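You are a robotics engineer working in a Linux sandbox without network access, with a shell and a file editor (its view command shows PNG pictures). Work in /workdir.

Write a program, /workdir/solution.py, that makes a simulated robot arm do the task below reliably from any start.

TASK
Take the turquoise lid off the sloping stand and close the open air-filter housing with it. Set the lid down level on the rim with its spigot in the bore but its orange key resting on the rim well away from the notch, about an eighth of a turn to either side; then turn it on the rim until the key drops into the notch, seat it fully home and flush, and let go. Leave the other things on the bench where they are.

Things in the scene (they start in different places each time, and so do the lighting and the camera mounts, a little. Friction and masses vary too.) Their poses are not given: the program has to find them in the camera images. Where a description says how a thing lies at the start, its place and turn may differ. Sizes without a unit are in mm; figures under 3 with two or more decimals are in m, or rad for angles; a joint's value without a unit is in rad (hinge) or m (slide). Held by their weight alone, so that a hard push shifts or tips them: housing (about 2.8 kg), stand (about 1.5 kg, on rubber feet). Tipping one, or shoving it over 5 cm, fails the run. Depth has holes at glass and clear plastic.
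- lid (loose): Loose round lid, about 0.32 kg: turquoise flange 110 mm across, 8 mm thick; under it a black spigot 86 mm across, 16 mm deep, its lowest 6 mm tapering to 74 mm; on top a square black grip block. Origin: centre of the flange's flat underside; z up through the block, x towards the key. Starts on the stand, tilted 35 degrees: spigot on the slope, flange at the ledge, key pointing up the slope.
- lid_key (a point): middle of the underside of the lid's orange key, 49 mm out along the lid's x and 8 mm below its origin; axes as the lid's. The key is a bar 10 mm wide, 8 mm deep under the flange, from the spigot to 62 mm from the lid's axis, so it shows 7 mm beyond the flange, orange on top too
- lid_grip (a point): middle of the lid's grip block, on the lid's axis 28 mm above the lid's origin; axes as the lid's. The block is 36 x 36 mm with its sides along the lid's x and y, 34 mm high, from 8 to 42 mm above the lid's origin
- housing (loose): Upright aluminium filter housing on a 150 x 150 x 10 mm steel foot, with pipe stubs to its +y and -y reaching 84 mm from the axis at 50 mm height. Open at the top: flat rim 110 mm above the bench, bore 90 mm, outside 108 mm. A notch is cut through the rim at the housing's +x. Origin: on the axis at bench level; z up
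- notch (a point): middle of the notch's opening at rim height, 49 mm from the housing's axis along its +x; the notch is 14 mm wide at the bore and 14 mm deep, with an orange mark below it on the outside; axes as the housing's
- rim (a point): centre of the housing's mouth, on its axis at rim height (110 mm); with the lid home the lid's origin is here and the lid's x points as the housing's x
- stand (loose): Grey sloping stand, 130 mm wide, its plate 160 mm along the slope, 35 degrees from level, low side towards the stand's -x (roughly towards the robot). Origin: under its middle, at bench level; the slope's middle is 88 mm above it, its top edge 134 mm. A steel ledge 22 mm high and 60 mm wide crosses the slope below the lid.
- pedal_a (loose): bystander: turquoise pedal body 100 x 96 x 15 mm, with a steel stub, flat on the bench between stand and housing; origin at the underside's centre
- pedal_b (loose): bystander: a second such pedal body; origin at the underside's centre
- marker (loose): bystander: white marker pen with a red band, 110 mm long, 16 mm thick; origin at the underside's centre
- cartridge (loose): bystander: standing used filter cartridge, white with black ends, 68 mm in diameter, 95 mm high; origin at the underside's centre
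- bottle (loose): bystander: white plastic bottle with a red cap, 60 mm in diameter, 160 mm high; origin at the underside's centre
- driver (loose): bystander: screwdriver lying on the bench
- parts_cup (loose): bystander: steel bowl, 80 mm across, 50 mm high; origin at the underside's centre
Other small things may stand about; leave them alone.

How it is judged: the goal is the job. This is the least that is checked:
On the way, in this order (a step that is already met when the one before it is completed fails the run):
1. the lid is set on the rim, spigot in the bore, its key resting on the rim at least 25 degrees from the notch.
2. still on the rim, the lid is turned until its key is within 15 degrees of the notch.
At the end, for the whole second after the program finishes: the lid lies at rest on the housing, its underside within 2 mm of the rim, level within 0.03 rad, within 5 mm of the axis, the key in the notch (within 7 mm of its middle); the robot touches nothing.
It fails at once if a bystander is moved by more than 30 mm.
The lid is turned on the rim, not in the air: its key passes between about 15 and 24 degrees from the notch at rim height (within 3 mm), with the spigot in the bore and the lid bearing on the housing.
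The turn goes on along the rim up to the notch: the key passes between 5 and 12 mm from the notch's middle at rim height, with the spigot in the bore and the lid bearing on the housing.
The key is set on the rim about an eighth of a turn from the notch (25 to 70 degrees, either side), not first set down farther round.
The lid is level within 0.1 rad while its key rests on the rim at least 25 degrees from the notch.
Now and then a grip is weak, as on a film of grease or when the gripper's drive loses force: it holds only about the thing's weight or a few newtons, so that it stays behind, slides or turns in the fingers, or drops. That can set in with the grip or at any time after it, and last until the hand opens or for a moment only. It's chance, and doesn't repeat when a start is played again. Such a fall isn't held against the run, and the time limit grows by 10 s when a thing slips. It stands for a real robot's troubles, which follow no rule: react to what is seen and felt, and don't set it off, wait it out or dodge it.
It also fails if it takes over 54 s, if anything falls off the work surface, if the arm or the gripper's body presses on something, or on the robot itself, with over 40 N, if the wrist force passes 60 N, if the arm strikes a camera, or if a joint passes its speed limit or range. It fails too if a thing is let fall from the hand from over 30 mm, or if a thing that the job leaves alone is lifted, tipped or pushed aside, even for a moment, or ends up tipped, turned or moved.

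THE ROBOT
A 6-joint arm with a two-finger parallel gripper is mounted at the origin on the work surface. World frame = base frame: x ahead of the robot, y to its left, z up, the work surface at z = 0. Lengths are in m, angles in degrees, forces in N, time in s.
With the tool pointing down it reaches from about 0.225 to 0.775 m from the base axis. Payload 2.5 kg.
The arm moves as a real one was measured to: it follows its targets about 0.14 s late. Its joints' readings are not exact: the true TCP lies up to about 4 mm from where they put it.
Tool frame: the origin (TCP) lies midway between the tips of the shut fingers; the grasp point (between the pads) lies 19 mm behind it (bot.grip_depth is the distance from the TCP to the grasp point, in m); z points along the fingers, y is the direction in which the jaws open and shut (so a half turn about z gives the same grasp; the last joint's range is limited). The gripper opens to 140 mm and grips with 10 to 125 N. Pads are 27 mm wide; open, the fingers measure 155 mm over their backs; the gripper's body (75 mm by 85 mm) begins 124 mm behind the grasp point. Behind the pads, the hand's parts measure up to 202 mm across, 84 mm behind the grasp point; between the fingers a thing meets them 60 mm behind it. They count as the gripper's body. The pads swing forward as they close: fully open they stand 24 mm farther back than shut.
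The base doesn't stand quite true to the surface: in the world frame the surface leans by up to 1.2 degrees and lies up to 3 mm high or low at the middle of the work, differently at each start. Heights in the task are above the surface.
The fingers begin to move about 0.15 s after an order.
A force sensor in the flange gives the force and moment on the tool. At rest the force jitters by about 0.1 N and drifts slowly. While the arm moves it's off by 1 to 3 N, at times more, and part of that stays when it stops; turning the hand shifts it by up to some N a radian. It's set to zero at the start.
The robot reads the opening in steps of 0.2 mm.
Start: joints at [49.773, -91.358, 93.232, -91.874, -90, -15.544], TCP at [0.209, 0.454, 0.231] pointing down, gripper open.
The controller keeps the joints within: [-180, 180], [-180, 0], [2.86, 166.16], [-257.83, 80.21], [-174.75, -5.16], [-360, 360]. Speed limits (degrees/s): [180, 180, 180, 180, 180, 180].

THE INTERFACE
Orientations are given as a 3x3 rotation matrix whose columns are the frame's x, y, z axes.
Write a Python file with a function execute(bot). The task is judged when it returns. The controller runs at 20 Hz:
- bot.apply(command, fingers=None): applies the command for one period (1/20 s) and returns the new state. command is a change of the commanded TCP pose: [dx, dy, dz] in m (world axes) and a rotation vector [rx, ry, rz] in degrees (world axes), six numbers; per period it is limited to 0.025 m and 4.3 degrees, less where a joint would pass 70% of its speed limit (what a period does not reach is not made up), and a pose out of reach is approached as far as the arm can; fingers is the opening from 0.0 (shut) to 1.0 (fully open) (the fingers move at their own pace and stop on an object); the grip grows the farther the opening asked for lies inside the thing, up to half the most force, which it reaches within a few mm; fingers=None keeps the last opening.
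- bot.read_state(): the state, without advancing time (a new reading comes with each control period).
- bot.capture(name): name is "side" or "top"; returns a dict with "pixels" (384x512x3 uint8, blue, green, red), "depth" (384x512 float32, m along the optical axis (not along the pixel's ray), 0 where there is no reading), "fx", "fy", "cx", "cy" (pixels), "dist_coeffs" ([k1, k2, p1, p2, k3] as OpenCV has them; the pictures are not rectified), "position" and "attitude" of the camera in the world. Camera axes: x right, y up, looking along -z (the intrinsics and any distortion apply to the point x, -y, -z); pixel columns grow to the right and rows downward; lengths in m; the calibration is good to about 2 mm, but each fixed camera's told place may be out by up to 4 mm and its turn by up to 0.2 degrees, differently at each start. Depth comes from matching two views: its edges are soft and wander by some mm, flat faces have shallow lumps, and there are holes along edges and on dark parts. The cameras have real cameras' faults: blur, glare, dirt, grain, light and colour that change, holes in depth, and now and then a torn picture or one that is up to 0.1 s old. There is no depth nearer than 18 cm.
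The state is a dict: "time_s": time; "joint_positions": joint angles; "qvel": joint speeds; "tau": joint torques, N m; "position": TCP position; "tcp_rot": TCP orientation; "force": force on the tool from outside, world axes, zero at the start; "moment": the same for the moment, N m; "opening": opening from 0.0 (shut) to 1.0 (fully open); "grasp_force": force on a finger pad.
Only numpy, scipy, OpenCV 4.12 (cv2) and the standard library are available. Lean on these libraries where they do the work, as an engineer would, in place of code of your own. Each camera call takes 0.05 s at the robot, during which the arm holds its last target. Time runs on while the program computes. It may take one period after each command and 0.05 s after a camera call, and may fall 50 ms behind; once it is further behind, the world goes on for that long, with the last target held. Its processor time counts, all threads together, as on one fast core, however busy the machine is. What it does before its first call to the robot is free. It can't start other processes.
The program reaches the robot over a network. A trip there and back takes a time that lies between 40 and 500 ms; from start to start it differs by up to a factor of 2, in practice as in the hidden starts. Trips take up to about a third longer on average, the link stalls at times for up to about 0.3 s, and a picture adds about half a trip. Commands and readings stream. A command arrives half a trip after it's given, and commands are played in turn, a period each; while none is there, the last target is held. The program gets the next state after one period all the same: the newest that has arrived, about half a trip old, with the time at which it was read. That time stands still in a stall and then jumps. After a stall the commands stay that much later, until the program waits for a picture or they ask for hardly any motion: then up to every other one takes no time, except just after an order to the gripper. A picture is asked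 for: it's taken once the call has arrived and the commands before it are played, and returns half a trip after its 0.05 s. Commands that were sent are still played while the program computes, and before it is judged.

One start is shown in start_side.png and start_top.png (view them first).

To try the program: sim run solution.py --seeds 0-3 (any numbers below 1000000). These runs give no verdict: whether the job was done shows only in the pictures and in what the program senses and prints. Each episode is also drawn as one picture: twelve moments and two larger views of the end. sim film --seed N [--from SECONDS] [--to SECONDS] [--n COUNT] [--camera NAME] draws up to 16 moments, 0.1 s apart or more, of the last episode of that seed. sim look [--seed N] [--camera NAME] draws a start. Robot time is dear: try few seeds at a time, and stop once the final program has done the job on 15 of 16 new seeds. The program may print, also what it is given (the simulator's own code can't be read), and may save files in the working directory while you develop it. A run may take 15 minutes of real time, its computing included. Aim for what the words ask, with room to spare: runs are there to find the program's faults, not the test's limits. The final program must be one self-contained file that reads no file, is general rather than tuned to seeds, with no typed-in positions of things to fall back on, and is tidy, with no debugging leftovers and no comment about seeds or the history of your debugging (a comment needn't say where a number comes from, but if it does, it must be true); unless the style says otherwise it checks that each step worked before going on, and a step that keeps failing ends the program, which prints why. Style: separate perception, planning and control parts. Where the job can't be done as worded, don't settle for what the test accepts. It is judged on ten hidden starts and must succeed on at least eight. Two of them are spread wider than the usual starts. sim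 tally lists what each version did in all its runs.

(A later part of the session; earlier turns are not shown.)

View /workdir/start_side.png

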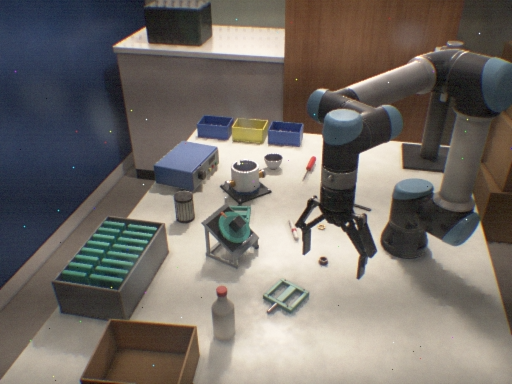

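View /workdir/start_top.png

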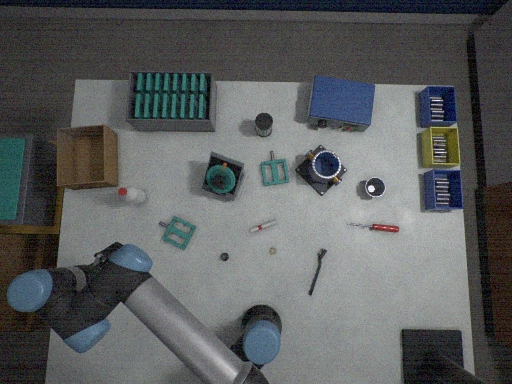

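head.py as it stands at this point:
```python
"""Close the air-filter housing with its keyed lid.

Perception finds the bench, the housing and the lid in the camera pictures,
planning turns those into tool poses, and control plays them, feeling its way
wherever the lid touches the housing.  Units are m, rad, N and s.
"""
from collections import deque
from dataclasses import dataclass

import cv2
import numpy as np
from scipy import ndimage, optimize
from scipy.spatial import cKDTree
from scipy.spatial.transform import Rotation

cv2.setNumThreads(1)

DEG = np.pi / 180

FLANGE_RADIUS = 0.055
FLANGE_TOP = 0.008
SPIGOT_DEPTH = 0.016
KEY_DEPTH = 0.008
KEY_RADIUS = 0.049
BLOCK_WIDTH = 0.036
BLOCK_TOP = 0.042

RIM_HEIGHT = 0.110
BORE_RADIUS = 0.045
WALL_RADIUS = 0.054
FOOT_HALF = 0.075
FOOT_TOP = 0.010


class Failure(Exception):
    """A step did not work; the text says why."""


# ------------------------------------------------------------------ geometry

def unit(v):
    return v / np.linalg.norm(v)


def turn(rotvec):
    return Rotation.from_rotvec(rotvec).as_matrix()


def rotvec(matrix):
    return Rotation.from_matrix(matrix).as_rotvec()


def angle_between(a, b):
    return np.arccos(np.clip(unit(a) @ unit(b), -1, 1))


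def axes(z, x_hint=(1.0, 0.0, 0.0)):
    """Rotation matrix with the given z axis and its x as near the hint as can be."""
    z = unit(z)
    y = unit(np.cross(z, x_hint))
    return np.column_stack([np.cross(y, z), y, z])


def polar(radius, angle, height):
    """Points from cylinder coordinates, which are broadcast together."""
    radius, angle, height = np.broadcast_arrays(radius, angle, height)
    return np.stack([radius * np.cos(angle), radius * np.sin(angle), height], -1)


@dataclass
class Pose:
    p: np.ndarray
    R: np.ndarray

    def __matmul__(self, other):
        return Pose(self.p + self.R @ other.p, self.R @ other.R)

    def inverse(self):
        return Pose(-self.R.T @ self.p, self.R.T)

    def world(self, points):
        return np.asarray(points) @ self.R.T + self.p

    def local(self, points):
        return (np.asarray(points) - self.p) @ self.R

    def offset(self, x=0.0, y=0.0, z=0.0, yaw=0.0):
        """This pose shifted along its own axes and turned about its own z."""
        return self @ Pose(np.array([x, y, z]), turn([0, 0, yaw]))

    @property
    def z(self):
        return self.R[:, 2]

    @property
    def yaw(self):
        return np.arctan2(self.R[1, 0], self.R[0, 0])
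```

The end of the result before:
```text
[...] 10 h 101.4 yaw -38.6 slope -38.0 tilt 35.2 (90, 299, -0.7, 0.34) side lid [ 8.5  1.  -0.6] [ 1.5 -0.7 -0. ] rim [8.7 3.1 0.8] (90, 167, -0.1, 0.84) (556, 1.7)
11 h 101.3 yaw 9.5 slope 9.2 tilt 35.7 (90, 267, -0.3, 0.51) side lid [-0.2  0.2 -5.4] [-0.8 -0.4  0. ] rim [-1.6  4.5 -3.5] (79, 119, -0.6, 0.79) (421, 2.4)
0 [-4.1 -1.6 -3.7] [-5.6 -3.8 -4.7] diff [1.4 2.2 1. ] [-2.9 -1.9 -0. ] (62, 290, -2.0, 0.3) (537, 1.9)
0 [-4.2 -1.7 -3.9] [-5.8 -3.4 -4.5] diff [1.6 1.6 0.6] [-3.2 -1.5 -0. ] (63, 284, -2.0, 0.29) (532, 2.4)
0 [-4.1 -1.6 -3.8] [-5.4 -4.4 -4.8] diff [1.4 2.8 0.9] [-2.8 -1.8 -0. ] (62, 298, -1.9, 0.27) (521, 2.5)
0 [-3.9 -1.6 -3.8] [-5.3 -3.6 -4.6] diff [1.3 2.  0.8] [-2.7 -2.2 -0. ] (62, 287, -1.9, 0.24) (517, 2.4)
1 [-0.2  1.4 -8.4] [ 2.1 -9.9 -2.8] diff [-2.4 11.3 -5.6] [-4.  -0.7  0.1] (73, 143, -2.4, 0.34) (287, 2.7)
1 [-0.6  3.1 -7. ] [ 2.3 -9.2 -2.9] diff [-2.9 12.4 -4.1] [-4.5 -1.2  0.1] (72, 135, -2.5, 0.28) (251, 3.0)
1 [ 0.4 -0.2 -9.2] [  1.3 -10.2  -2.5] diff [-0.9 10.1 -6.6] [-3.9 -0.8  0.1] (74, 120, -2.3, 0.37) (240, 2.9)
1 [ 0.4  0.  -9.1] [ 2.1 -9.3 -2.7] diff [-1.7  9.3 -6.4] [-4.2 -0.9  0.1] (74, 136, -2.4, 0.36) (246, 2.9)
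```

```bash
cd /workdir; python3 - <<'E'
s=open('head.py').read()
s=s.replace('''FOOT_TOP = 0.010
''','''FOOT_TOP = 0.010
STAND_SLOPE = 35 * DEG

PERIOD = 0.05
FULL_OPENING = 0.140
SENSOR_TO_TCP = 0.32
''').replace("KEY_RADIUS = 0.049\n","")
open('head.py','w').write(s)
s=open('perc.py').read()
s+='''def find_held_lid(view, expected):
    """Pose of the lid in the fingers, which may have slid and swung about its y axis."""
    points = view.points[view.is_turquoise]
    points = points[np.linalg.norm(points - expected.p, axis=1) < 0.1]
    pivot = expected.offset(z=0.03)

    def support(lid):
        x, y, z = lid.local(points).T
        return np.sum((np.hypot(x, y) < FLANGE_RADIUS + 0.005) * np.exp(-((z - FLANGE_TOP) / 0.005) ** 2))

    guesses = [(pivot @ Pose(np.zeros(3), turn([0, swing, 0]))).offset(z=-0.03 - slide)
               for swing in np.arange(-48, 49, 6) * DEG for slide in np.arange(-0.018, 0.028, 0.003)]
    return fit_flange(view, max(guesses, key=support))


@dataclass
class Scene:
    bench: Pose
    rim: Pose
    lid: Pose
    clutter: np.ndarray  # points of all that stands on the bench, except the lid


def survey(view):
    """Everything the planner needs, from above."""
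    bench = find_bench(view)
    view.balance(bench)
    rim, lid = find_housing(view, bench), find_lid(view)

    tilt = rotvec(axes(lid.z) @ bench.R.T)
    tilt -= (tilt @ bench.z) * bench.z
    for resting in (0.0, STAND_SLOPE):
        excess = angle_between(lid.z, bench.z) - resting
        if abs(excess) < 2 * DEG:
            lid = Pose(lid.p, turn(-excess * unit(np.cross(bench.z, lid.z))) @ lid.R)

    points = view.points[view.valid & (view.points[..., 2] > -0.03) & (view.points[..., 2] < 0.2)]
    x, y, z = lid.local(points).T
    on_lid = (np.hypot(x, y) < FLANGE_RADIUS + 0.01) & (z > -SPIGOT_DEPTH) & (z < BLOCK_TOP + 0.01)
    return Scene(bench, rim, lid, points[~on_lid])


def misfit(scene):
    """What is wrong with how the lid lies, or None if it is home."""
    lid = scene.rim.inverse() @ scene.lid
    tilt = angle_between(scene.lid.z, scene.rim.z)
    DBG['misfit']=(lid.p*1e3).round(1),round(tilt/DEG,1),round(lid.yaw/DEG,1)
    if np.hypot(*lid.p[:2]) > 0.006:
        return "the lid is not on the housing"
    if abs(lid.p[2]) > 0.0025 or tilt > 3 * DEG:
        return "the lid is not flush with the rim"
    if abs(lid.yaw) > 10 * DEG:
        return "the key is not in the notch"
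    return None


'''
s=s.replace('''    tilt = rotvec(axes(lid.z) @ bench.R.T)
    tilt -= (tilt @ bench.z) * bench.z
''','')
open('perc.py','w').write(s)
E
cat > ctl.py <<'E'
# ------------------------------------------------------------------ planning

DOWN = np.diag([1.0, -1.0, -1.0])
TIP_HEIGHT = 0.016        # of the TCP above the lid's origin when gripping
GRIP_OPENING = 0.062      # leaves 13 mm to either side of the block
SET_DOWN_TURN = 45 * DEG
HOVER_HEIGHT = 0.046      # of the lid above the rim while it is looked at
PARK_RADIUS, PARK_HEIGHT = 0.28, 0.26

# Boxes round fingers, knuckles and body in the tool frame: half x, half y, lowest and highest z.
HAND_BOXES = ((0.014, 0.045, -0.065, 0.0), (0.022, 0.080, -0.145, -0.065), (0.050, 0.050, -0.400, -0.145))


@dataclass
class Plan:
    grip: Pose           # the tool in the lid's frame
    side: float          # which way round from the notch the key is set down, +1 or -1
    carry_height: float  # of the lid's origin


def hand_clearance(tool, clutter):
    points = tool.local(clutter[np.linalg.norm(clutter - tool.p, axis=1) < 0.3])
    gaps = []
    for half_x, half_y, low, high in HAND_BOXES:
        outside = np.abs(points - [0, 0, (low + high) / 2]) - [half_x, half_y, (high - low) / 2]
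        gaps.append(np.linalg.norm(np.clip(outside, 0, None), axis=1))
    return np.sort(np.min(gaps, 0))[3]  # a few stray depth points do not count


def height_to_clear(clutter, start, end, width):
    """Top of what stands within the width of the way from start to end."""
    way = (end - start)[:2]
    offsets = clutter[:, :2] - start[:2]
    share = np.clip(offsets @ way / max(way @ way, 1e-9), 0, 1)
    near = np.linalg.norm(offsets - share[:, None] * way, axis=1) < width
    return np.sort(clutter[near, 2])[-3]


def make_plan(scene, tool):
    """Choose among the four grips and the two sides of the notch: room first, then little turning."""
    lid, rim = scene.lid, scene.rim
    if angle_between(lid.z, scene.bench.z) > 55 * DEG:
        raise Failure("the lid leans too steeply to be gripped")
    options = []
    for quarter in range(4):
        grip = Pose(np.array([0, 0, TIP_HEIGHT]), turn([0, 0, quarter * np.pi / 2]) @ DOWN)
        room = min(hand_clearance(lid @ grip, scene.clutter), 0.012)
        for side in (1.0, -1.0):
            yaws = [tool.yaw, (lid @ grip).yaw, (rim.offset(yaw=side * SET_DOWN_TURN) @ grip).yaw]
            turning = np.abs(np.diff(yaws)).sum() + 0.5 * abs(yaws[-1])
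            jaws_along_key = quarter % 2  # on the stand these would close against the ledge
            options.append((turning + 3 * jaws_along_key - 1000 * room, room, grip, side))
    _, room, grip, side = min(options, key=lambda option: option[0])
    DBG['room']=room
    if room < 0.002:
        raise Failure("there is no room for the fingers round the lid's block")
    top = height_to_clear(scene.clutter, lid.p, rim.p, FLANGE_RADIUS + 0.04)
    return Plan(grip, side, max(top + SPIGOT_DEPTH + 0.03, rim.p[2] + HOVER_HEIGHT))


def raised(pose, height):
    """The pose lifted straight up to at least the height."""
    return Pose(np.array([*pose.p[:2], max(pose.p[2], height)]), pose.R)


def approach_path(scene, plan, tool):
    """Tool poses that lead over everything to just above the block."""
    above = scene.lid.offset(z=0.055) @ plan.grip
    height = height_to_clear(scene.clutter, tool.p, above.p, 0.1) + 0.04
    return [raised(tool, height), raised(above, height), above]


def carry_path(scene, plan):
    """Tool poses that take the lid from where it lay to above the rim, level and turned."""
    hover = scene.rim.offset(z=HOVER_HEIGHT, yaw=plan.side * SET_DOWN_TURN)
    free = scene.lid.offset(z=0.04)
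    level = Pose(free.p, axes(scene.bench.z, free.R[:, 0]))
    path = [free, raised(level, plan.carry_height), raised(hover, plan.carry_height), hover]
    return [lid @ plan.grip for lid in path]


def park_path(tool):
    """Tool poses that back off and then leave the top camera a free view."""
    clear = raised(tool.offset(z=-0.045), 0.2)
    spot = np.array([*PARK_RADIUS * unit(tool.p[:2]), PARK_HEIGHT])
    return [tool.offset(z=-0.045), clear, Pose(spot, turn([0, 0, tool.yaw]) @ DOWN)]


# ------------------------------------------------------------------- control

class Slip(Failure):
    """The lid moved in the fingers or left them."""


class Arm:
    """Streams tool poses to the robot and keeps its latest readings."""

    def __init__(self, bot):
        self.bot = bot
        self.state = bot.read_state()
        self.target = self.pose
        self.fresh = True
        self.forces = deque([np.r_[self.state["force"], self.state["moment"]]], maxlen=5)

    @property
    def pose(self):
        return Pose(np.array(self.state["position"]), np.array(self.state["tcp_rot"]))

    @property
    def time(self):
        return self.state["time_s"]

    @property
    def opening(self):
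        return self.state["opening"] * FULL_OPENING

    def wrench(self, readings=5):
        """Force and moment, averaged over the latest readings."""
        return np.mean(list(self.forces)[-readings:], 0)

    def look(self, camera, count):
        return View([self.bot.capture(camera) for _ in range(count)])

    def step(self, goal=None, opening=None):
        goal = goal or self.target
        command = np.r_[goal.p - self.target.p, rotvec(goal.R @ self.target.R.T) / DEG]
        before = self.time
        self.state = self.bot.apply(command, fingers=None if opening is None else opening / FULL_OPENING)
        self.target = goal
        self.fresh = self.time > before
        if self.fresh:
            self.forces.append(np.r_[self.state["force"], self.state["moment"]])

    def wait(self, seconds, opening=None):
        end = self.time + seconds
        while self.time < end:
            self.step(opening=opening)

    def follow(self, path, speed=0.36, opening=None, watch=None):
        """Glide through the poses, each leg overlapping the one before, and come to rest."""
        # Rotation vectors from the downward pose never wind the wrist past a half turn.
        knots = np.array([np.r_[pose.p, rotvec(pose.R @ DOWN)] for pose in [self.target, *path]])
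        legs = np.diff(knots, axis=0)
        legs = legs[np.abs(legs).max(1) > 1e-5]
        lengths, angles = (np.linalg.norm(part, axis=1) for part in (legs[:, :3], legs[:, 3:]))
        times = np.max([lengths / speed, np.sqrt(lengths / 0.5), angles / (60 * DEG)], 0) * np.pi / 2 + 0.1
        overlaps = 0.3 * np.minimum(times, np.r_[0, times[:-1]])
        ends = np.cumsum(times - overlaps)
        for t in np.arange(PERIOD, ends.max(initial=0) + PERIOD, PERIOD):
            share = (1 - np.cos(np.pi * np.clip(1 + (t - ends) / times, 0, 1))) / 2
            knot = knots[0] + share @ legs
            self.step(Pose(knot[:3], turn(knot[3:]) @ DOWN), opening)
            if watch:
                watch()
        self.settle(watch)

    def reach(self, path, **options):
        """Follow the path and make up for what the controller may have left out."""
        for _ in range(2):
            self.follow(path, **options)
            if (np.linalg.norm(self.pose.p - self.target.p) < 0.002
                    and np.linalg.norm(rotvec(self.pose.R @ self.target.R.T)) < 0.7 * DEG):
                return
            self.target, path = self.pose, path[-1:]
        raise Failure("the arm cannot reach where it has to go")

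    def settle(self, watch=None):
        start = self.time
        while self.time < start + 1.5:
            self.step()
            if watch:
                watch()
            if np.abs(self.state["qvel"]).max() < 0.4 and np.linalg.norm(self.pose.p - self.target.p) < 0.001:
                return

    def holding(self):
        return self.opening > 0.7 * BLOCK_WIDTH and self.opening < 1.25 * BLOCK_WIDTH

    def gripping_firmly(self):
        return self.holding() and self.state["grasp_force"] > 30

    def check_hold(self):
        if not self.holding():
            raise Slip("the lid left the fingers")

    def release(self):
        """Open the fingers gently and wait until they are clear of the block."""
        for opening in np.linspace(0.026, GRIP_OPENING, 8):
            self.step(opening=opening)
        end = self.time + 1.5
        while self.opening < GRIP_OPENING - 0.004:
            if self.time > end:
                raise Failure("the fingers do not open")
            self.step()


def give_way(force, threshold):
    """The step for one period that eases a force beyond the threshold."""
    size = np.linalg.norm(force)
    if size <= threshold:
        return np.zeros_like(force)
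    return force / size * min(0.0008 * (size - threshold), 0.005) * PERIOD


def grasp(arm, goal):
    """Lower the open fingers round the block and close them, giving way to it."""
    rest = arm.wrench()[:3]

    def watch():
        if (arm.wrench(2)[:3] - rest) @ goal.z < -12:
            raise Failure("the fingers met something on the way down to the block")

    arm.follow([goal.offset(z=-0.008)], speed=0.09, watch=watch)
    arm.follow([goal], speed=0.03, watch=watch)
    jaws = goal.R[:, 1]
    for _ in range(2):
        for opening in np.arange(0.054, 0.028, -0.001):
            force = arm.wrench(2)[:3] - rest
            sideways = give_way((force @ jaws) * jaws, 3.0)
            back = give_way(min(force @ goal.z, 0) * goal.z, 8.0)
            arm.step(Pose(arm.target.p + arm.fresh * (sideways + back), goal.R), opening)
        end = arm.time + 1.0
        while arm.time < end and not arm.gripping_firmly():
            arm.step(opening=0.0)
        arm.wait(0.15, opening=0.0)
        if arm.gripping_firmly():
            return
        print("The grip is not firm; gripping again.")
        arm.release()
    raise Failure("the block cannot be gripped firmly")


def sight_lid(arm, scene, grip):
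    """Correct the grip and the rim by what the side camera sees of lid and housing together."""
    rim, expected = scene.rim, arm.target @ grip.inverse()
    view = arm.look("side", 3).balance(scene.bench)
    try:
        seen_rim, seen_lid = refit_rim(view, rim), find_held_lid(view, expected)
    except Failure as failure:
        print(f"Going on by touch alone: {failure}.")
        return grip, rim
    error = seen_lid.p - (seen_rim.p - rim.p) - expected.p
    jaws = arm.target.R[:, 1]
    swing = rotvec(seen_lid.R @ expected.R.T) @ jaws
    DBG['sight']=(error*1e3).round(1),(rotvec(seen_lid.R @ expected.R.T)/DEG).round(1),round(swing/DEG,1)
    if abs(swing) > 5 * DEG:
        print(f"The lid has swung {swing / DEG:.0f} degrees in the fingers; allowing for it.")
    else:
        swing = 0.0
    # The jaws centre the block, so an error along them lies in where the rim was thought to be.
    along_jaws = (error @ jaws) * jaws
    lid = Pose(expected.p + error - along_jaws, turn(swing * jaws) @ expected.R)
    return lid.inverse() @ arm.target, Pose(rim.p - along_jaws, rim.R)


class Fitter:
    """Works the held lid into the housing by touch, in the rim's frame.

    The arm is springy, about 10 N to the mm.  Its target is kept no more than a
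    short lead below where it is read to be, which makes it sink in the open and
    bear with a bounded force on what it meets, however late the readings come.
    """

    SINK_LEAD = 0.0012
    BEAR_LEAD = 0.0006

    def __init__(self, arm, rim, grip, side):
        self.arm, self.rim, self.grip, self.side = arm, rim, grip, side
        self.centre = np.zeros(2)
        self.height = SPIGOT_DEPTH + 0.005
        self.yaw = side * SET_DOWN_TURN
        arm.reach([rim.offset(z=HOVER_HEIGHT - 0.01, yaw=self.yaw) @ grip, self.goal()],
                  speed=0.05, watch=arm.check_hold)
        arm.wait(0.25)
        self.rest = arm.wrench()
        self.sag = arm.pose.p - arm.target.p

    def goal(self):
        return self.rim.offset(*self.centre, self.height, self.yaw) @ self.grip

    def lid(self):
        tool = self.arm.pose
        return self.rim.inverse() @ Pose(tool.p - self.sag, tool.R) @ self.grip.inverse()

    def force(self):
        return (self.arm.wrench(2) - self.rest)[:3] @ self.rim.R

    def step(self):
        self.arm.step(self.goal())
        self.arm.check_hold()
        if np.linalg.norm(self.force()) > 35:
            raise Failure("the lid jams")

    def bear(self, lead, give):
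        """One period of sinking or bearing down, giving way to side forces."""
        self.height = max(self.height - 0.005 * PERIOD, self.lid().p[2] - lead)
        if self.arm.fresh:
            self.centre += give_way(self.force()[:2], give)
        self.step()

    def sink(self, floor, give):
        """Let the lid down until it stands on something flat; returns its height."""
        start, trail = self.arm.time, deque(maxlen=7)
        while self.arm.time < start + 10:
            self.bear(self.SINK_LEAD, give)
            height, force = self.lid().p[2], self.force()
            if height < floor:
                raise Slip("the hand sinks farther than the lid can")
            if self.arm.fresh:
                trail.append(height if force[2] > 3 else np.nan)
            if (len(trail) == trail.maxlen and np.ptp(trail) < 0.00012
                    and np.hypot(*force[:2]) < give + 1.5):
                return height
        raise Failure("the lid does not come to rest")

    def touch_point(self):
        """Where the lid is borne, from its axis."""
        force, moment = (self.arm.wrench() - self.rest).reshape(2, 3) @ self.rim.R
        tool = self.rim.inverse() @ self.arm.pose
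        lever = tool.offset(z=-SENSOR_TO_TCP).p - self.lid().offset(z=-SPIGOT_DEPTH).p
        moment = moment + np.cross(lever, force)
        return np.array([-moment[1], moment[0]]) / force[2]

    def shift(self, direction):
        """Lift the lid just clear and move it sideways; tells whether the bore's wall stopped it."""
        self.height = self.lid().p[2] + 0.001
        for _ in range(8):
            self.step()
        for tick in range(36):
            if tick < 28:
                self.centre += 0.0002 * direction
            self.step()
            if self.force()[:2] @ direction < -4:
                self.centre = self.lid().p[:2] - 0.002 * direction
                return True
        return False

    def set_down(self):
        """Spigot into the bore and key onto the rim."""
        walled = False
        for _ in range(5):
            height = self.sink(KEY_DEPTH - 0.007, give=1.2)
            DBG.setdefault('land',[]).append((round(self.arm.time,1),round(height*1e3,1),(self.centre*1e3).round(1),(self.touch_point()*1e3).round(),self.force().round(1)))
            if walled or height < KEY_DEPTH + 0.0035:
                return
            print("The spigot seems to stand on the rim; feeling for the bore.")
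            walled = self.shift(-unit(self.touch_point()))
        raise Failure("the spigot does not find the bore")

    def turn_home(self):
        """Turn the lid on the rim until the key drops, and seat it."""
        for _ in range(8):
            self.bear(self.BEAR_LEAD, give=3.0)
        rim_level = self.lid().p[2]
        while True:
            self.turn_to_drop(rim_level)
            depth = rim_level - self.sink(rim_level - KEY_DEPTH - 0.004, give=3.0)
            DBG.setdefault('seat',[]).append((round(self.arm.time,1),round(depth*1e3,1),(self.centre*1e3).round(1),round(self.yaw/DEG,1),self.force().round(1)))
            if depth > 0.002:
                return
            rim_level -= depth

    def turn_to_drop(self, rim_level):
        rate, trail = 0.0, deque([self.lid().p[2]], maxlen=10)
        while self.side * self.lid().yaw > -10 * DEG:
            to_go = self.side * self.yaw
            if self.arm.fresh and to_go > -11 * DEG:
                rate = min(rate + 2 * DEG, np.clip(2.5 * (to_go - 6 * DEG), 4 * DEG, 16 * DEG))
                self.yaw -= self.side * rate * PERIOD
            self.bear(self.BEAR_LEAD, give=3.5)
            lid = self.lid()
            trail.append(lid.p[2])
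            if abs(lid.yaw) < 10 * DEG and lid.p[2] < max(trail) - 0.0004:
                DBG.setdefault('drop',[]).append((round(self.arm.time,1),round(lid.yaw/DEG,1),round(self.yaw/DEG,1)))
                self.yaw = lid.yaw - self.side * 1.5 * DEG
                return
            if lid.p[2] < rim_level - 0.002 or not self.arm.gripping_firmly():
                raise Slip("the lid gives way in the fingers")
        raise Failure("the key does not find the notch")

    def let_go(self):
        """Take the load off and open the fingers, if the lid is low enough to be left."""
        if self.arm.holding() and self.lid().p[2] < SPIGOT_DEPTH + 0.008:
            self.height = self.lid().p[2]
            self.arm.step(self.goal())
            self.arm.wait(0.15)
            self.arm.release()


# ------------------------------------------------------------------- the job

def attempt(arm, scene):
    """One go at the job from wherever the lid lies; tells whether the key was felt to go home."""
    plan = make_plan(scene, arm.target)
    arm.reach(approach_path(scene, plan, arm.target), opening=GRIP_OPENING)
    grasp(arm, scene.lid @ plan.grip)
    arm.reach(carry_path(scene, plan), speed=0.3, watch=arm.check_hold)
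    grip, rim = sight_lid(arm, scene, plan.grip)
    fitter = Fitter(arm, rim, grip, plan.side)
    try:
        fitter.set_down()
        fitter.turn_home()
    finally:
        fitter.let_go()


def look_round(arm):
    """Survey the bench, with more pictures if the first ones do not do."""
    try:
        return survey(arm.look("top", 3))
    except Failure:
        return survey(arm.look("top", 5))


def close_housing(arm):
    scene = look_round(arm)
    for _ in range(4):
        try:
            attempt(arm, scene)
            trouble = None
        except Failure as failure:
            trouble = str(failure)
            if arm.holding():
                raise
        arm.follow(park_path(arm.target))
        scene = look_round(arm)
        trouble = trouble or misfit(scene)
        if not trouble:
            return
        print(f"At {arm.time:.1f} s: {trouble}; taking the lid up again.")
    raise Failure(f"after four attempts, {trouble}")


def execute(bot):
    arm = Arm(bot)
    try:
        close_housing(arm)
        print(f"The lid is home at {arm.time:.1f} s.")
    except Failure as failure:
        print(f"Stopped at {arm.time:.1f} s: {failure}.")
E
cat > wrap.py <<'E'

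import pickle, os
DBG={}
class Tap:
    def __init__(s,bot): s.bot=bot; s.log=[]; s.pics=[]; s.grip_depth=bot.grip_depth
    def read_state(s): return s.bot.read_state()
    def capture(s,n):
        c=s.bot.capture(n); s.pics.append((n,len(s.log),c)); return c
    def apply(s,c,fingers=None):
        import sys
        f=sys._getframe(1); names=[]
        while f and f.f_code.co_name!='execute': names.append(f.f_code.co_name); f=f.f_back
        st=s.bot.apply(c,fingers=fingers); s.log.append(('/'.join(n for n in names[::-1] if n not in('close_housing','attempt','step','_execute','bear','reach')),np.array(c),fingers,st)); return st
_execute=execute
def execute(bot):
    np.set_printoptions(precision=1,suppress=True,linewidth=200,legacy='1.25')
    t=Tap(bot)
    try: _execute(t)
    finally:
        k=len(os.listdir('logs')); print('log',k)
        for n in('sight','land','drop','seat','misfit','room'): print(' ',n,DBG.get(n))
        pickle.dump(dict(log=t.log,pics=t.pics,dbg=DBG),open('logs/%03d.pkl'%k,'wb'))
E
mkdir -p logs; cat head.py perc.py ctl.py wrap.py > dev.py; sim run dev.py --seeds 0-2
cat > l2.py <<'E'
import pickle,sys,numpy as np
np.set_printoptions(precision=2,suppress=True,linewidth=220,floatmode='fixed',sign=' ')
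D=pickle.load(open('logs/%03d.pkl'%int(sys.argv[1]),'rb')); a,b,n=float(sys.argv[2]),float(sys.argv[3]),int(sys.argv[4])
p=D['log'][0][3]['position'].copy()
for i,(tag,c,f,s) in enumerate(D['log']):
    p=p+c[:3]; R=s['tcp_rot']
    if a<=s['time_s']<=b and i%n==0: print(tag[-22:],'%.2f'%s['time_s'],s['position']*1e3,'e',(s['position']-p)*1e3,'yaw %.1f'%np.degrees(np.arctan2(R[1,0],R[0,0])),'F',s['force'],'M',s['moment'],'%.1f %.0f'%(s['opening']*140,s['grasp_force']))
E
```

```text
seed 0: ran (31.52 s, 0.57 s of it while the program computed)
  peaks (forces smoothed over 0.04 s; joint_speed as a share of its limit): {'wrist_N': 13.08, 'joint_speed': 0.51}
  printed:
    Stopped at 28.7 s: the housing is not to be seen.
    log 0
      sight (array([1.9, 2.7, 1. ]), array([-2.6,  0.1, -0. ]), -0.2)
      land [(17.9, 8.5, array([-0.2, -0.5]), array([31., 49.]), array([-1.1, -1.9, 10.4]))]
      drop [(22.1, 4.4, 3.5)]
      seat [(24.9, 7.7, array([ 0.8, -2.2]), 2.9, array([ 0.3, -3.4, 10.6]))]
      misfit None
      room 0.012
seed 1: ran (33.72 s, 0.63 s of it while the program computed)
  peaks (forces smoothed over 0.04 s; joint_speed as a share of its limit): {'wrist_N': 9.83, 'joint_speed': 0.41}
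  printed:
    Stopped at 30.3 s: the housing is not to be seen.
    log 2
      sight (array([-1.6, 10. , -5.9]), array([-3.7, -0.4,  0.1]), 0.7)
      land [(19.6, 7.4, array([-0.4,  0.8]), array([42., -4.]), array([-0.4,  0.3,  9.4]))]
      drop [(23.7, -4.7, -3.5)]
      seat [(26.4, 7.4, array([-0. , -1.4]), -3.2, array([ 1.2,  0.1, 10.7]))]
      misfit None
      room 0.012
seed 2: ran (33.17 s, 0.42 s of it while the program computed)
  peaks (forces smoothed over 0.04 s; joint_speed as a share of its limit): {'wrist_N': 13.57, 'joint_speed': 0.5}
  printed:
    Stopped at 30.2 s: the housing is not to be seen.
    log 1
      sight (array([ 3.6,  1.3, -0.2]), array([-1.4, -1.5, -0. ]), 1.3)
      land [(19.6, 6.7, array([-0.6, -0.5]), array([35., 22.]), array([-0.9, -1. , 12.6]))]
      drop [(24.4, 2.0, 1.3)]
      seat [(27.0, 7.4, array([-0.6, -1.7]), 0.5, array([-0.2, -4.4, 13.9]))]
      misfit None
      room 0.012
seed 0 drawn, picture: /workdir/pics/film_17_0.png
seed 1 drawn, picture: /workdir/pics/film_17_1.png
seed 2 drawn, picture: /workdir/pics/film_17_2.png
3 run
```

View /workdir/pics/film_17_0.png

```bash
cd /workdir; python3 l2.py 0 4 14 6; python3 l2.py 0 14 27 3
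```

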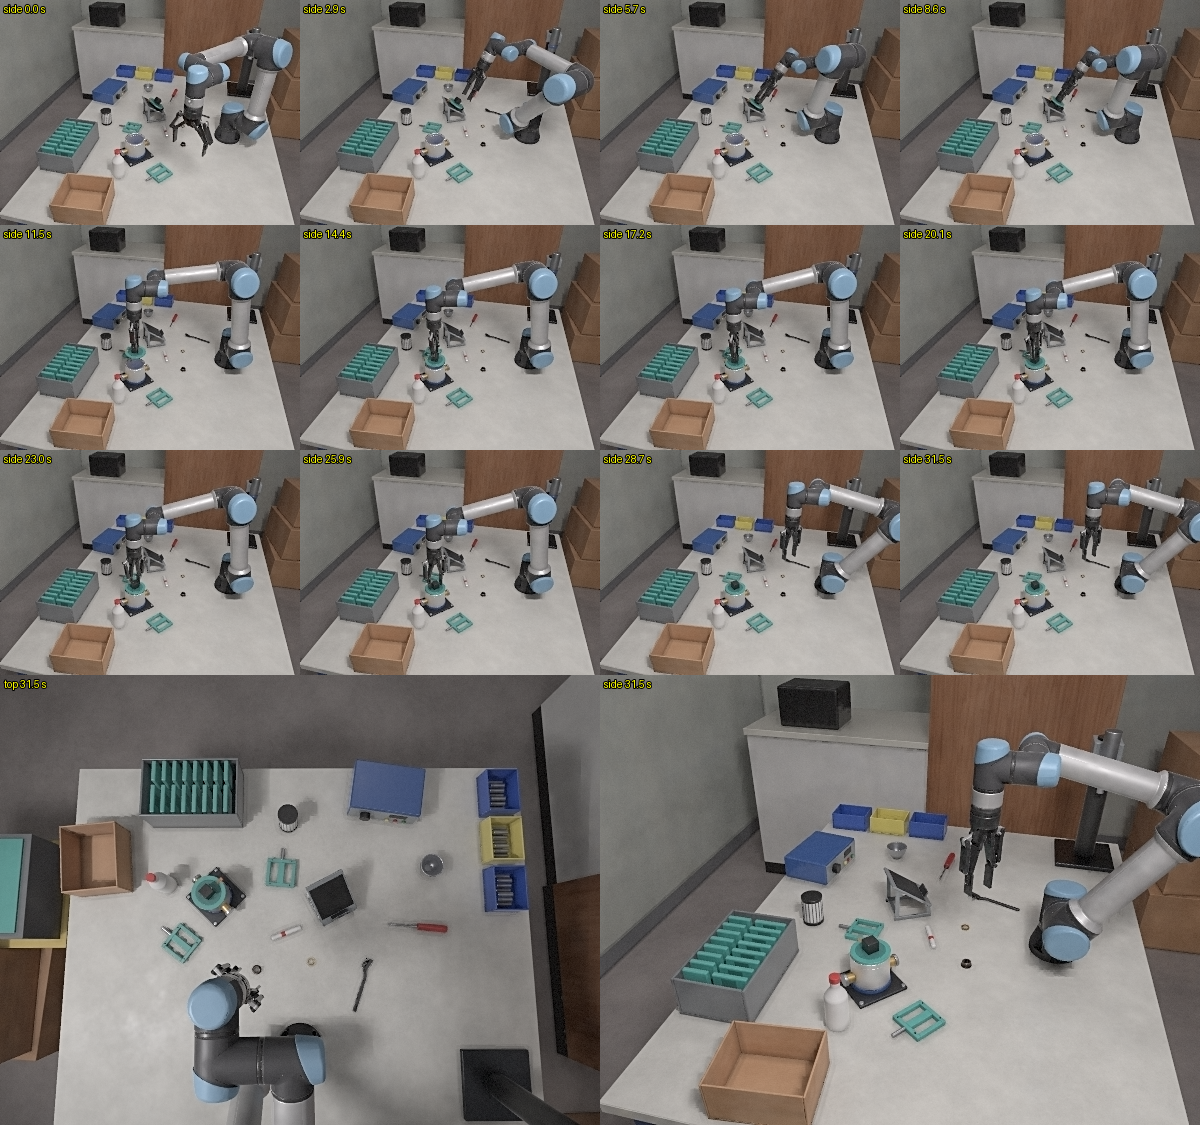

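```text
follow 4.09 [ 440.70 -131.45  173.54] e [ 0.02 -0.06 14.25] yaw 27.7 F [ 2.38 -1.79  2.80] M [-0.56  0.92 -0.05] 62.1 0
follow/settle 4.40 [ 440.66 -131.35  159.56] e [-0.02  0.04  0.26] yaw 27.8 F [ 1.79 -1.91  3.01] M [-0.56  0.89 -0.05] 62.1 0
grasp/follow 4.70 [ 440.79 -131.32  159.16] e [-2.56 -1.39  4.16] yaw 27.8 F [ 1.90 -1.83  3.40] M [-0.54  0.88 -0.05] 62.1 0
grasp/follow 4.99 [ 445.99 -128.61  150.85] e [-8.21 -4.64 13.34] yaw 27.8 F [ 2.45 -2.35  3.68] M [-0.55  0.88 -0.06] 62.1 0
grasp/follow 5.28 [ 456.86 -122.59  133.24] e [-6.65 -3.72 10.70] yaw 27.8 F [ 2.58 -2.24  2.83] M [-0.55  0.88 -0.07] 62.1 0
grasp/follow/settle 5.59 [ 463.95 -118.53  121.67] e [-0.55 -0.20  0.73] yaw 27.8 F [ 1.54 -1.85  3.01] M [-0.54  0.88 -0.06] 62.1 0
grasp/follow 5.88 [ 464.49 -118.34  120.95] e [-0.37 -0.20  0.59] yaw 27.8 F [ 2.15 -2.09  3.30] M [-0.54  0.88 -0.05] 62.1 0
grasp/follow 6.19 [ 465.71 -117.71  119.01] e [-2.34 -1.33  3.79] yaw 27.8 F [ 2.16 -2.24  3.04] M [-0.55  0.87 -0.07] 62.1 0
grasp/follow/settle 6.49 [ 468.30 -116.21  114.79] e [-0.25 -0.10  0.38] yaw 27.8 F [ 2.18 -1.88  3.19] M [-0.53  0.87 -0.06] 62.1 0
grasp 6.79 [ 468.55 -116.11  114.41] e [-0.01  0.00  0.00] yaw 27.8 F [ 2.15 -1.77  3.47] M [-0.54  0.88 -0.06] 62.1 0
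grasp 7.09 [ 468.55 -116.11  114.41] e [-0.00  0.00 -0.00] yaw 27.8 F [ 1.73 -1.65  3.31] M [-0.54  0.88 -0.05] 50.5 0
grasp 7.39 [ 468.55 -116.11  114.41] e [-0.00 -0.00  0.00] yaw 27.8 F [ 1.94 -1.89  3.57] M [-0.54  0.89 -0.05] 44.5 0
grasp 7.69 [ 468.55 -116.11  114.41] e [-0.00  0.00  0.00] yaw 27.8 F [ 2.48 -1.54  3.43] M [-0.54  0.88 -0.05] 38.5 0
grasp/wait 8.00 [ 468.62 -116.40  114.71] e [ 0.06 -0.29  0.30] yaw 27.8 F [-6.99 -2.46 14.32] M [ 0.22  1.63  0.69] 34.2 53
follow 8.30 [ 468.55 -116.46  114.78] e [ 3.57  1.60 -5.37] yaw 27.8 F [-3.73 -2.48 10.27] M [-0.10  1.43  0.41] 33.8 61
follow 8.58 [ 460.72 -120.15  126.20] e [ 10.88   6.23 -19.05] yaw 27.7 F [ 2.67 -1.49 -1.30] M [-0.87  1.43 -0.06] 33.8 61
follow 8.89 [ 449.21 -126.64  148.31] e [ -1.40  -0.64 -12.79] yaw 27.7 F [ 1.30 -2.52 -0.83] M [-0.87  1.46 -0.04] 33.8 61
follow 9.19 [ 450.76 -125.19  165.88] e [ -3.45  -1.07 -16.94] yaw 27.7 F [ 2.51 -3.11 -1.41] M [-0.61  0.87 -0.05] 33.8 61
follow 9.45 [ 454.10 -123.41  184.22] e [ -3.69 -12.68 -11.45] yaw 27.9 F [ 3.30 -1.72 -1.91] M [-0.33  0.22 -0.04] 33.8 61
follow 9.80 [ 458.77 -102.71  195.37] e [ -4.35 -36.66  -0.67] yaw 26.8 F [ 3.32 -2.18 -2.79] M [-0.22 -0.12 -0.03] 33.8 61
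follow 10.09 [464.61 -54.30 195.77] e [ -6.76 -58.16  -0.26] yaw 23.6 F [ 3.48 -2.48 -2.68] M [-0.18 -0.11 -0.03] 33.8 61
follow 10.38 [ 473.14   16.22  195.80] e [ -8.08 -71.00  -0.24] yaw 18.8 F [ 3.03 -2.86 -3.75] M [-0.17 -0.11 -0.03] 33.8 61
follow 10.68 [ 482.80   97.44  195.86] e [ -8.18 -72.44  -0.17] yaw 13.4 F [ 3.67 -3.39 -2.15] M [-0.13 -0.12 -0.04] 33.8 61
follow 10.98 [ 492.52  180.61  195.87] e [ -6.48 -57.23  -0.16] yaw 7.8 F [ 4.26 -3.70 -3.33] M [-0.11 -0.15 -0.05] 33.8 61
follow 11.28 [ 499.89  244.98  195.80] e [ -4.03 -34.61  -0.23] yaw 3.5 F [ 3.77 -3.50 -3.27] M [-0.06 -0.16 -0.05] 33.8 61
follow 11.59 [ 504.15  282.49  195.62] e [-0.92 -6.75  8.90] yaw 0.9 F [ 3.94 -3.13 -2.35] M [-0.06 -0.17 -0.05] 33.8 61
follow/settle 11.90 [ 504.86  289.10  182.26] e [-0.20 -0.14  5.43] yaw 0.5 F [ 4.94 -4.09 -3.34] M [-0.15 -0.17 -0.05] 33.8 61
follow/settle 12.20 [ 504.87  289.18  176.60] e [-0.20 -0.06 -0.24] yaw 0.5 F [ 4.36 -3.81 -2.82] M [-0.17 -0.16 -0.06] 33.8 61
__init__/follow 13.02 [ 504.67  288.81  174.92] e [ 0.99  1.46  6.12] yaw 0.5 F [ 4.83 -4.02 -2.65] M [-0.15 -0.17 -0.05] 33.8 61
__init__/follow 13.32 [ 503.17  286.87  165.50] e [ 0.01  0.13  6.86] yaw 0.5 F [ 4.01 -4.42 -2.74] M [-0.17 -0.13 -0.06] 33.8 61
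__init__/follow 13.62 [ 502.97  286.76  155.00] e [-0.19 -0.08  4.19] yaw 0.5 F [ 4.12 -3.78 -3.29] M [-0.17 -0.16 -0.05] 33.8 61
__init__/follow/settle 13.92 [ 502.95  286.79  150.58] e [-0.21 -0.05 -0.22] yaw 0.5 F [ 3.89 -3.56 -2.81] M [-0.14 -0.16 -0.05] 33.8 61
__init__/wait 14.07 [ 502.96  286.79  150.50] e [-0.20 -0.05 -0.30] yaw 0.5 F [ 4.17 -3.55 -2.82] M [-0.15 -0.15 -0.05] 33.8 61
set_down/sink 14.20 [ 502.97  286.79  150.50] e [-0.19 -0.06 -0.06] yaw 0.5 F [ 4.27 -3.37 -2.76] M [-0.14 -0.15 -0.05] 33.8 61
set_down/sink 14.36 [ 502.97  286.79  150.42] e [-0.18 -0.06  0.62] yaw 0.5 F [ 3.93 -3.61 -2.78] M [-0.14 -0.15 -0.04] 33.8 61
set_down/sink 14.51 [ 502.97  286.80  149.84] e [-0.19 -0.06  0.74] yaw 0.5 F [ 4.14 -3.46 -2.32] M [-0.16 -0.16 -0.05] 33.8 61
set_down/sink 14.68 [ 502.96  286.80  149.09] e [-0.20 -0.06  0.63] yaw 0.5 F [ 4.19 -3.75 -3.14] M [-0.15 -0.15 -0.05] 33.8 61
set_down/sink 14.82 [ 502.96  286.81  148.44] e [-0.19 -0.07  0.56] yaw 0.5 F [ 4.11 -3.68 -2.79] M [-0.16 -0.16 -0.04] 33.8 61
set_down/sink 14.97 [ 502.96  286.82  147.83] e [-0.19 -0.07  0.63] yaw 0.5 F [ 4.05 -3.94 -2.68] M [-0.17 -0.15 -0.06] 33.8 61
set_down/sink 15.12 [ 502.96  286.83  147.15] e [-0.20 -0.06  0.60] yaw 0.5 F [ 3.70 -3.74 -2.59] M [-0.16 -0.15 -0.04] 33.8 61
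set_down/sink 15.27 [ 502.96  286.83  146.53] e [-0.19 -0.07  0.72] yaw 0.5 F [ 4.04 -4.10 -2.56] M [-0.17 -0.14 -0.04] 33.8 61
set_down/sink 15.42 [ 502.96  286.84  145.84] e [-0.20 -0.07  0.68] yaw 0.5 F [ 3.33 -4.18 -2.80] M [-0.16 -0.16 -0.04] 33.8 61
set_down/sink 15.57 [ 502.96  286.85  145.18] e [-0.19 -0.07  0.67] yaw 0.5 F [ 4.13 -4.12 -2.92] M [-0.18 -0.15 -0.05] 33.8 61
set_down/sink 15.72 [ 502.96  286.86  144.53] e [-0.20 -0.06  0.68] yaw 0.5 F [ 4.68 -3.72 -2.83] M [-0.16 -0.17 -0.05] 33.8 61
set_down/sink 15.87 [ 502.96  286.87  143.86] e [-0.19 -0.06  0.71] yaw 0.5 F [ 4.05 -3.45 -2.89] M [-0.16 -0.15 -0.05] 33.8 61
set_down/sink 16.02 [ 502.95  286.87  143.14] e [-0.20 -0.07  0.62] yaw 0.5 F [ 4.35 -3.87 -2.71] M [-0.15 -0.15 -0.05] 33.8 61
set_down/sink 16.16 [ 502.95  286.89  142.56] e [-0.20 -0.06  0.67] yaw 0.5 F [ 4.09 -3.27 -3.06] M [-0.15 -0.15 -0.05] 33.8 61
set_down/sink 16.31 [ 502.96  286.89  141.93] e [-0.19 -0.07  0.77] yaw 0.5 F [ 3.85 -4.10 -2.63] M [-0.14 -0.15 -0.04] 33.8 61
set_down/sink 16.40 [ 502.95  286.90  141.52] e [-0.20 -0.07  0.90] yaw 0.5 F [ 3.48 -3.90 -2.81] M [-0.16 -0.14 -0.04] 33.8 61
set_down/sink 16.62 [ 502.94  286.91  140.57] e [-0.21 -0.06  0.45] yaw 0.5 F [ 4.10 -3.52 -2.95] M [-0.15 -0.15 -0.05] 33.8 61
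set_down/sink 16.77 [ 502.96  286.92  140.15] e [-0.19 -0.06  0.72] yaw 0.5 F [ 3.87 -3.73 -3.04] M [-0.14 -0.15 -0.04] 33.8 61
set_down/sink 16.92 [ 502.97  286.97  139.50] e [-0.18 -0.02  0.67] yaw 0.5 F [ 4.44 -3.38 -2.80] M [-0.01 -0.23 -0.05] 33.8 61
set_down/sink 17.07 [ 502.98  287.01  138.90] e [-0.17  0.01  0.70] yaw 0.5 F [ 4.51 -3.47 -2.71] M [ 0.04 -0.24 -0.06] 33.8 61
set_down/sink 17.23 [ 503.11  287.05  138.47] e [-0.04  0.05  0.79] yaw 0.5 F [ 3.27 -4.01  1.58] M [-0.10 -0.02 -0.06] 33.8 62
set_down/sink 17.35 [ 503.25  287.07  138.27] e [ 0.10  0.07  0.84] yaw 0.5 F [ 2.54 -4.24  4.37] M [-0.22  0.13 -0.05] 33.8 62
set_down/sink 17.52 [ 503.37  287.11  138.12] e [ 0.31  0.14  0.86] yaw 0.5 F [ 1.62 -4.63  6.84] M [-0.28  0.22 -0.06] 33.8 62
set_down/sink 17.66 [ 503.41  287.12  138.04] e [ 0.52  0.22  0.87] yaw 0.5 F [ 1.23 -4.63  7.78] M [-0.30  0.29 -0.05] 33.8 62
set_down/sink 17.82 [ 503.36  287.09  138.00] e [ 0.67  0.25  0.88] yaw 0.5 F [ 1.65 -4.47  8.01] M [-0.19  0.06 -0.05] 33.8 62
turn_home 17.97 [ 503.30  287.07  137.96] e [ 0.67  0.25  0.29] yaw 0.5 F [ 3.10 -4.14  7.21] M [-0.06 -0.39 -0.04] 33.8 62
turn_home 18.12 [ 503.24  287.00  138.10] e [ 0.61  0.19  0.35] yaw 0.5 F [ 5.67 -3.30  3.67] M [ 0.06 -0.98 -0.02] 33.8 62
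turn_home 18.27 [ 503.13  286.94  138.17] e [ 0.50  0.13  0.31] yaw 0.5 F [ 5.38 -3.36  2.63] M [ 0.02 -0.93 -0.03] 33.8 62
turn_home/turn_to_drop 18.38 [ 503.08  286.92  138.20] e [ 0.45  0.09  0.29] yaw 0.5 F [ 5.25 -3.50  2.39] M [ 0.00 -0.91 -0.04] 33.8 62
turn_home/turn_to_drop 18.57 [ 503.00  286.98  138.25] e [ 0.37  0.12  0.30] yaw 0.3 F [ 5.04 -3.01  2.57] M [ 0.18 -0.75 -0.01] 33.8 62
turn_home/turn_to_drop 18.72 [ 502.90  287.09  138.28] e [ 0.27  0.15  0.31] yaw -0.4 F [ 4.02 -2.71  2.62] M [ 0.32 -0.48  0.02] 33.8 62
turn_home/turn_to_drop 18.87 [ 502.87  287.15  138.31] e [ 0.23  0.13  0.31] yaw -2.0 F [ 4.51 -2.86  2.52] M [ 0.29 -0.45 -0.00] 33.8 62
turn_home/turn_to_drop 19.02 [ 502.86  287.21  138.31] e [ 0.21  0.12  0.29] yaw -4.3 F [ 4.43 -3.68  2.18] M [ 0.27 -0.45  0.00] 33.8 62
turn_home/turn_to_drop 19.18 [ 502.86  287.28  138.32] e [ 0.20  0.11  0.29] yaw -6.8 F [ 4.08 -2.58  2.31] M [ 0.26 -0.45  0.00] 33.8 62
turn_home/turn_to_drop 19.31 [ 502.88  287.35  138.33] e [ 0.20  0.10  0.30] yaw -8.9 F [ 3.96 -3.57  1.87] M [ 0.21 -0.46 -0.01] 33.8 62
turn_home/turn_to_drop 19.48 [ 502.90  287.42  138.33] e [ 0.20  0.10  0.29] yaw -11.6 F [ 4.48 -3.77  1.85] M [ 0.20 -0.49 -0.01] 33.8 62
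turn_home/turn_to_drop 19.62 [ 502.92  287.49  138.33] e [ 0.20  0.09  0.30] yaw -13.8 F [ 5.07 -3.63  2.42] M [ 0.19 -0.52 -0.01] 33.8 62
turn_home/turn_to_drop 19.77 [ 502.94  287.56  138.34] e [ 0.19  0.08  0.30] yaw -16.2 F [ 4.80 -4.32  2.23] M [ 0.15 -0.51 -0.01] 33.8 62
turn_home/turn_to_drop 19.92 [ 502.97  287.63  138.34] e [ 0.19  0.07  0.30] yaw -18.6 F [ 4.87 -4.86  2.25] M [ 0.11 -0.54 -0.01] 33.8 62
turn_home/turn_to_drop 20.07 [ 503.00  287.70  138.33] e [ 0.20  0.07  0.29] yaw -21.2 F [ 5.03 -4.27  1.92] M [ 0.10 -0.54 -0.02] 33.8 62
turn_home/turn_to_drop 20.22 [ 503.03  287.76  138.33] e [ 0.19  0.06  0.29] yaw -23.5 F [ 4.28 -5.33  2.12] M [ 0.06 -0.54 -0.02] 33.8 62
turn_home/turn_to_drop 20.37 [ 503.07  287.82  138.33] e [ 0.19  0.05  0.28] yaw -25.9 F [ 4.38 -6.15  2.44] M [ 0.03 -0.55 -0.02] 33.8 62
turn_home/turn_to_drop 20.52 [ 503.11  287.89  138.33] e [ 0.19  0.05  0.29] yaw -28.3 F [ 4.59 -5.75  1.99] M [ 0.01 -0.56 -0.03] 33.8 62
turn_home/turn_to_drop 20.67 [ 503.15  287.95  138.32] e [ 0.19  0.05  0.29] yaw -30.7 F [ 5.04 -5.57  1.45] M [ 0.00 -0.58 -0.03] 33.8 62
turn_home/turn_to_drop 20.82 [ 503.19  288.02  138.33] e [ 0.21  0.08  0.30] yaw -33.0 F [ 4.33 -6.14  2.06] M [-0.03 -0.55 -0.03] 33.8 62
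turn_home/turn_to_drop 20.97 [ 503.21  288.06  138.30] e [ 0.21  0.09  0.29] yaw -34.8 F [ 4.60 -6.39  1.44] M [-0.03 -0.55 -0.02] 33.8 62
turn_home/turn_to_drop 21.12 [ 503.24  288.09  138.29] e [ 0.22  0.10  0.29] yaw -36.0 F [ 4.34 -6.05  1.47] M [-0.06 -0.54 -0.04] 33.8 62
turn_home/turn_to_drop 21.27 [ 503.25  288.11  138.28] e [ 0.22  0.11  0.29] yaw -36.8 F [ 4.59 -6.18  2.05] M [-0.06 -0.54 -0.03] 33.8 62
turn_home/turn_to_drop 21.43 [ 503.26  288.12  138.25] e [ 0.22  0.11  0.29] yaw -37.5 F [ 4.80 -5.91  1.77] M [-0.05 -0.55 -0.03] 33.8 62
turn_home/turn_to_drop 21.57 [ 503.26  288.13  138.21] e [ 0.20  0.10  0.27] yaw -38.1 F [ 4.68 -6.15  1.22] M [-0.08 -0.54 -0.04] 33.8 62
turn_home/turn_to_drop 21.72 [ 503.25  288.14  138.17] e [ 0.19  0.09  0.28] yaw -38.7 F [ 4.84 -6.53  1.02] M [-0.11 -0.53 -0.05] 33.8 62
turn_home/turn_to_drop 21.87 [ 503.22  288.12  138.07] e [ 0.14  0.06  0.25] yaw -39.3 F [ 4.71 -6.75  1.05] M [-0.15 -0.48 -0.05] 33.8 62
turn_home/turn_to_drop 22.02 [ 503.13  288.08  137.88] e [ 0.03  0.00  0.22] yaw -39.9 F [ 4.24 -7.11 -0.98] M [-0.23 -0.35 -0.06] 33.8 62
turn_home/sink 22.15 [ 502.87  288.00  137.47] e [-0.23 -0.02  0.38] yaw -40.4 F [ 3.41 -7.33 -3.22] M [-0.30 -0.13 -0.08] 33.8 61
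turn_home/sink 22.15 [ 502.87  288.00  137.47] e [-0.23  0.01  0.90] yaw -40.4 F [ 3.41 -7.33 -3.22] M [-0.30 -0.13 -0.08] 33.8 61
turn_home/sink 22.47 [ 502.91  287.96  136.79] e [-0.18 -0.00  0.72] yaw -41.5 F [ 3.60 -7.38 -3.15] M [-0.27 -0.14 -0.08] 33.8 61
turn_home/sink 22.62 [ 502.91  287.93  136.34] e [-0.18  0.05  0.75] yaw -41.6 F [ 3.76 -7.56 -2.79] M [-0.29 -0.14 -0.08] 33.8 61
turn_home/sink 22.77 [ 502.89  287.90  135.78] e [-0.19  0.13  0.64] yaw -41.6 F [ 3.81 -7.62 -2.88] M [-0.29 -0.14 -0.07] 33.8 61
turn_home/sink 22.93 [ 502.88  287.81  135.26] e [-0.19  0.12  0.71] yaw -41.6 F [ 4.04 -7.19 -2.68] M [-0.28 -0.14 -0.07] 33.8 61
turn_home/sink 23.07 [ 502.87  287.71  134.78] e [-0.20  0.08  0.73] yaw -41.6 F [ 3.41 -7.92 -2.72] M [-0.30 -0.15 -0.08] 33.8 61
turn_home/sink 23.22 [ 502.88  287.63  134.20] e [-0.18  0.14  0.72] yaw -41.6 F [ 3.56 -7.34 -2.86] M [-0.29 -0.14 -0.08] 33.8 61
turn_home/sink 23.36 [ 502.86  287.53  133.61] e [-0.18  0.13  0.71] yaw -41.6 F [ 3.77 -7.51 -2.75] M [-0.28 -0.14 -0.09] 33.8 61
turn_home/sink 23.52 [ 502.85  287.41  132.97] e [-0.19  0.11  0.70] yaw -41.6 F [ 3.43 -7.06 -2.78] M [-0.29 -0.14 -0.07] 33.8 61
turn_home/sink 23.67 [ 502.84  287.31  132.36] e [-0.19  0.12  0.72] yaw -41.6 F [ 3.29 -7.88 -3.08] M [-0.28 -0.14 -0.09] 33.8 61
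turn_home/sink 23.81 [ 502.83  287.21  131.79] e [-0.17  0.16  0.74] yaw -41.6 F [ 3.53 -7.69 -2.77] M [-0.29 -0.13 -0.09] 33.8 61
turn_home/sink 23.97 [ 502.81  287.09  131.14] e [-0.18  0.17  0.71] yaw -41.6 F [ 3.47 -7.51 -3.19] M [-0.29 -0.13 -0.08] 33.8 61
turn_home/sink 24.06 [ 502.85  287.03  130.87] e [-0.11  0.24  0.90] yaw -41.6 F [ 3.14 -7.84 -1.13] M [-0.26 -0.05 -0.08] 33.8 62
turn_home/sink 24.06 [ 502.85  287.03  130.87] e [-0.11  0.24  0.90] yaw -41.6 F [ 3.14 -7.84 -1.13] M [-0.26 -0.05 -0.08] 33.8 62
turn_home/sink 24.42 [ 503.17  287.00  130.57] e [ 0.26  0.32  0.89] yaw -41.6 F [ 1.71 -8.09  6.00] M [-0.18  0.22 -0.05] 33.8 62
turn_home/sink 24.50 [ 503.18  286.99  130.54] e [ 0.39  0.52  0.90] yaw -41.6 F [ 1.57 -8.35  6.39] M [-0.16  0.26 -0.05] 33.8 62
turn_home/sink 24.73 [ 503.19  286.92  130.45] e [ 0.47  0.55  0.89] yaw -41.6 F [ 1.26 -6.58  7.80] M [ 0.27  0.10 -0.02] 33.8 62
turn_home/sink 24.87 [ 503.17  286.89  130.42] e [ 0.52  0.60  0.89] yaw -41.6 F [ 2.13 -6.37  7.84] M [ 0.45 -0.05  0.00] 33.8 62
let_go/wait 25.02 [ 503.16  286.84  130.43] e [ 0.51  0.56 -0.29] yaw -41.6 F [ 3.78 -5.61  6.09] M [ 0.61 -0.53 -0.01] 33.8 62
let_go/release 25.17 [ 502.88  286.48  130.70] e [ 0.23  0.21 -0.02] yaw -41.6 F [ 5.25 -6.01 -1.17] M [ 0.26 -0.79 -0.08] 33.8 62
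let_go/release 25.32 [ 502.84  286.50  130.76] e [ 0.18  0.22  0.04] yaw -41.6 F [ 5.37 -5.43 -1.43] M [ 0.39 -0.85 -0.07] 33.8 61
let_go/release 25.48 [ 502.59  286.37  130.60] e [-0.06  0.09 -0.12] yaw -41.6 F [ 3.82 -7.31 -0.43] M [-0.31 -0.14 -0.08] 37.2 0
let_go/release 25.62 [ 502.65  286.28  130.71] e [-0.01  0.00 -0.01] yaw -41.6 F [ 3.70 -7.68 -0.09] M [-0.29 -0.12 -0.08] 51.4 0
follow 25.77 [ 502.64  286.28  130.72] e [-0.01  0.01 -0.85] yaw -41.6 F [ 3.62 -7.72  0.17] M [-0.28 -0.13 -0.08] 61.9 0
follow 25.78 [ 502.65  286.28  130.72] e [ -0.01   0.15 -12.29] yaw -41.6 F [ 3.78 -7.30  0.23] M [-0.29 -0.12 -0.08] 62.1 0
follow 26.06 [ 502.63  286.27  131.50] e [ -0.04   0.37 -29.52] yaw -41.6 F [ 3.50 -7.84  0.63] M [-0.29 -0.13 -0.08] 62.1 0
follow 26.23 [ 502.50  286.14  138.14] e [ -0.18   0.39 -37.03] yaw -41.6 F [ 3.32 -7.70 -1.02] M [-0.30 -0.12 -0.08] 62.1 0
follow 26.38 [ 502.69  286.01  153.63] e [  0.00   0.28 -33.34] yaw -41.6 F [ 4.04 -8.58 -0.04] M [-0.30 -0.13 -0.08] 62.1 0
follow 26.52 [ 502.80  285.85  169.30] e [  0.91   0.58 -28.84] yaw -41.6 F [ 3.73 -6.82 -0.71] M [-0.29 -0.14 -0.08] 62.1 0
follow 26.68 [ 502.73  285.76  181.86] e [ 12.45   7.07 -21.00] yaw -41.6 F [ 3.46 -7.16 -0.64] M [-0.29 -0.12 -0.08] 62.1 0
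follow 26.82 [ 502.35  285.50  193.57] e [ 36.35  20.59 -14.91] yaw -41.6 F [ 3.39 -8.02 -0.28] M [-0.27 -0.19 -0.08] 62.1 0
follow 26.92 [ 499.37  283.76  198.59] e [ 67.69  38.32 -17.83] yaw -41.6 F [ 4.61 -6.89 -0.49] M [-0.23 -0.23 -0.09] 62.1 0
follow 26.92 [ 499.37  283.76  198.59] e [108.36  61.39 -27.24] yaw -41.6 F [ 4.61 -6.89 -0.49] M [-0.23 -0.23 -0.09] 62.1 0
```

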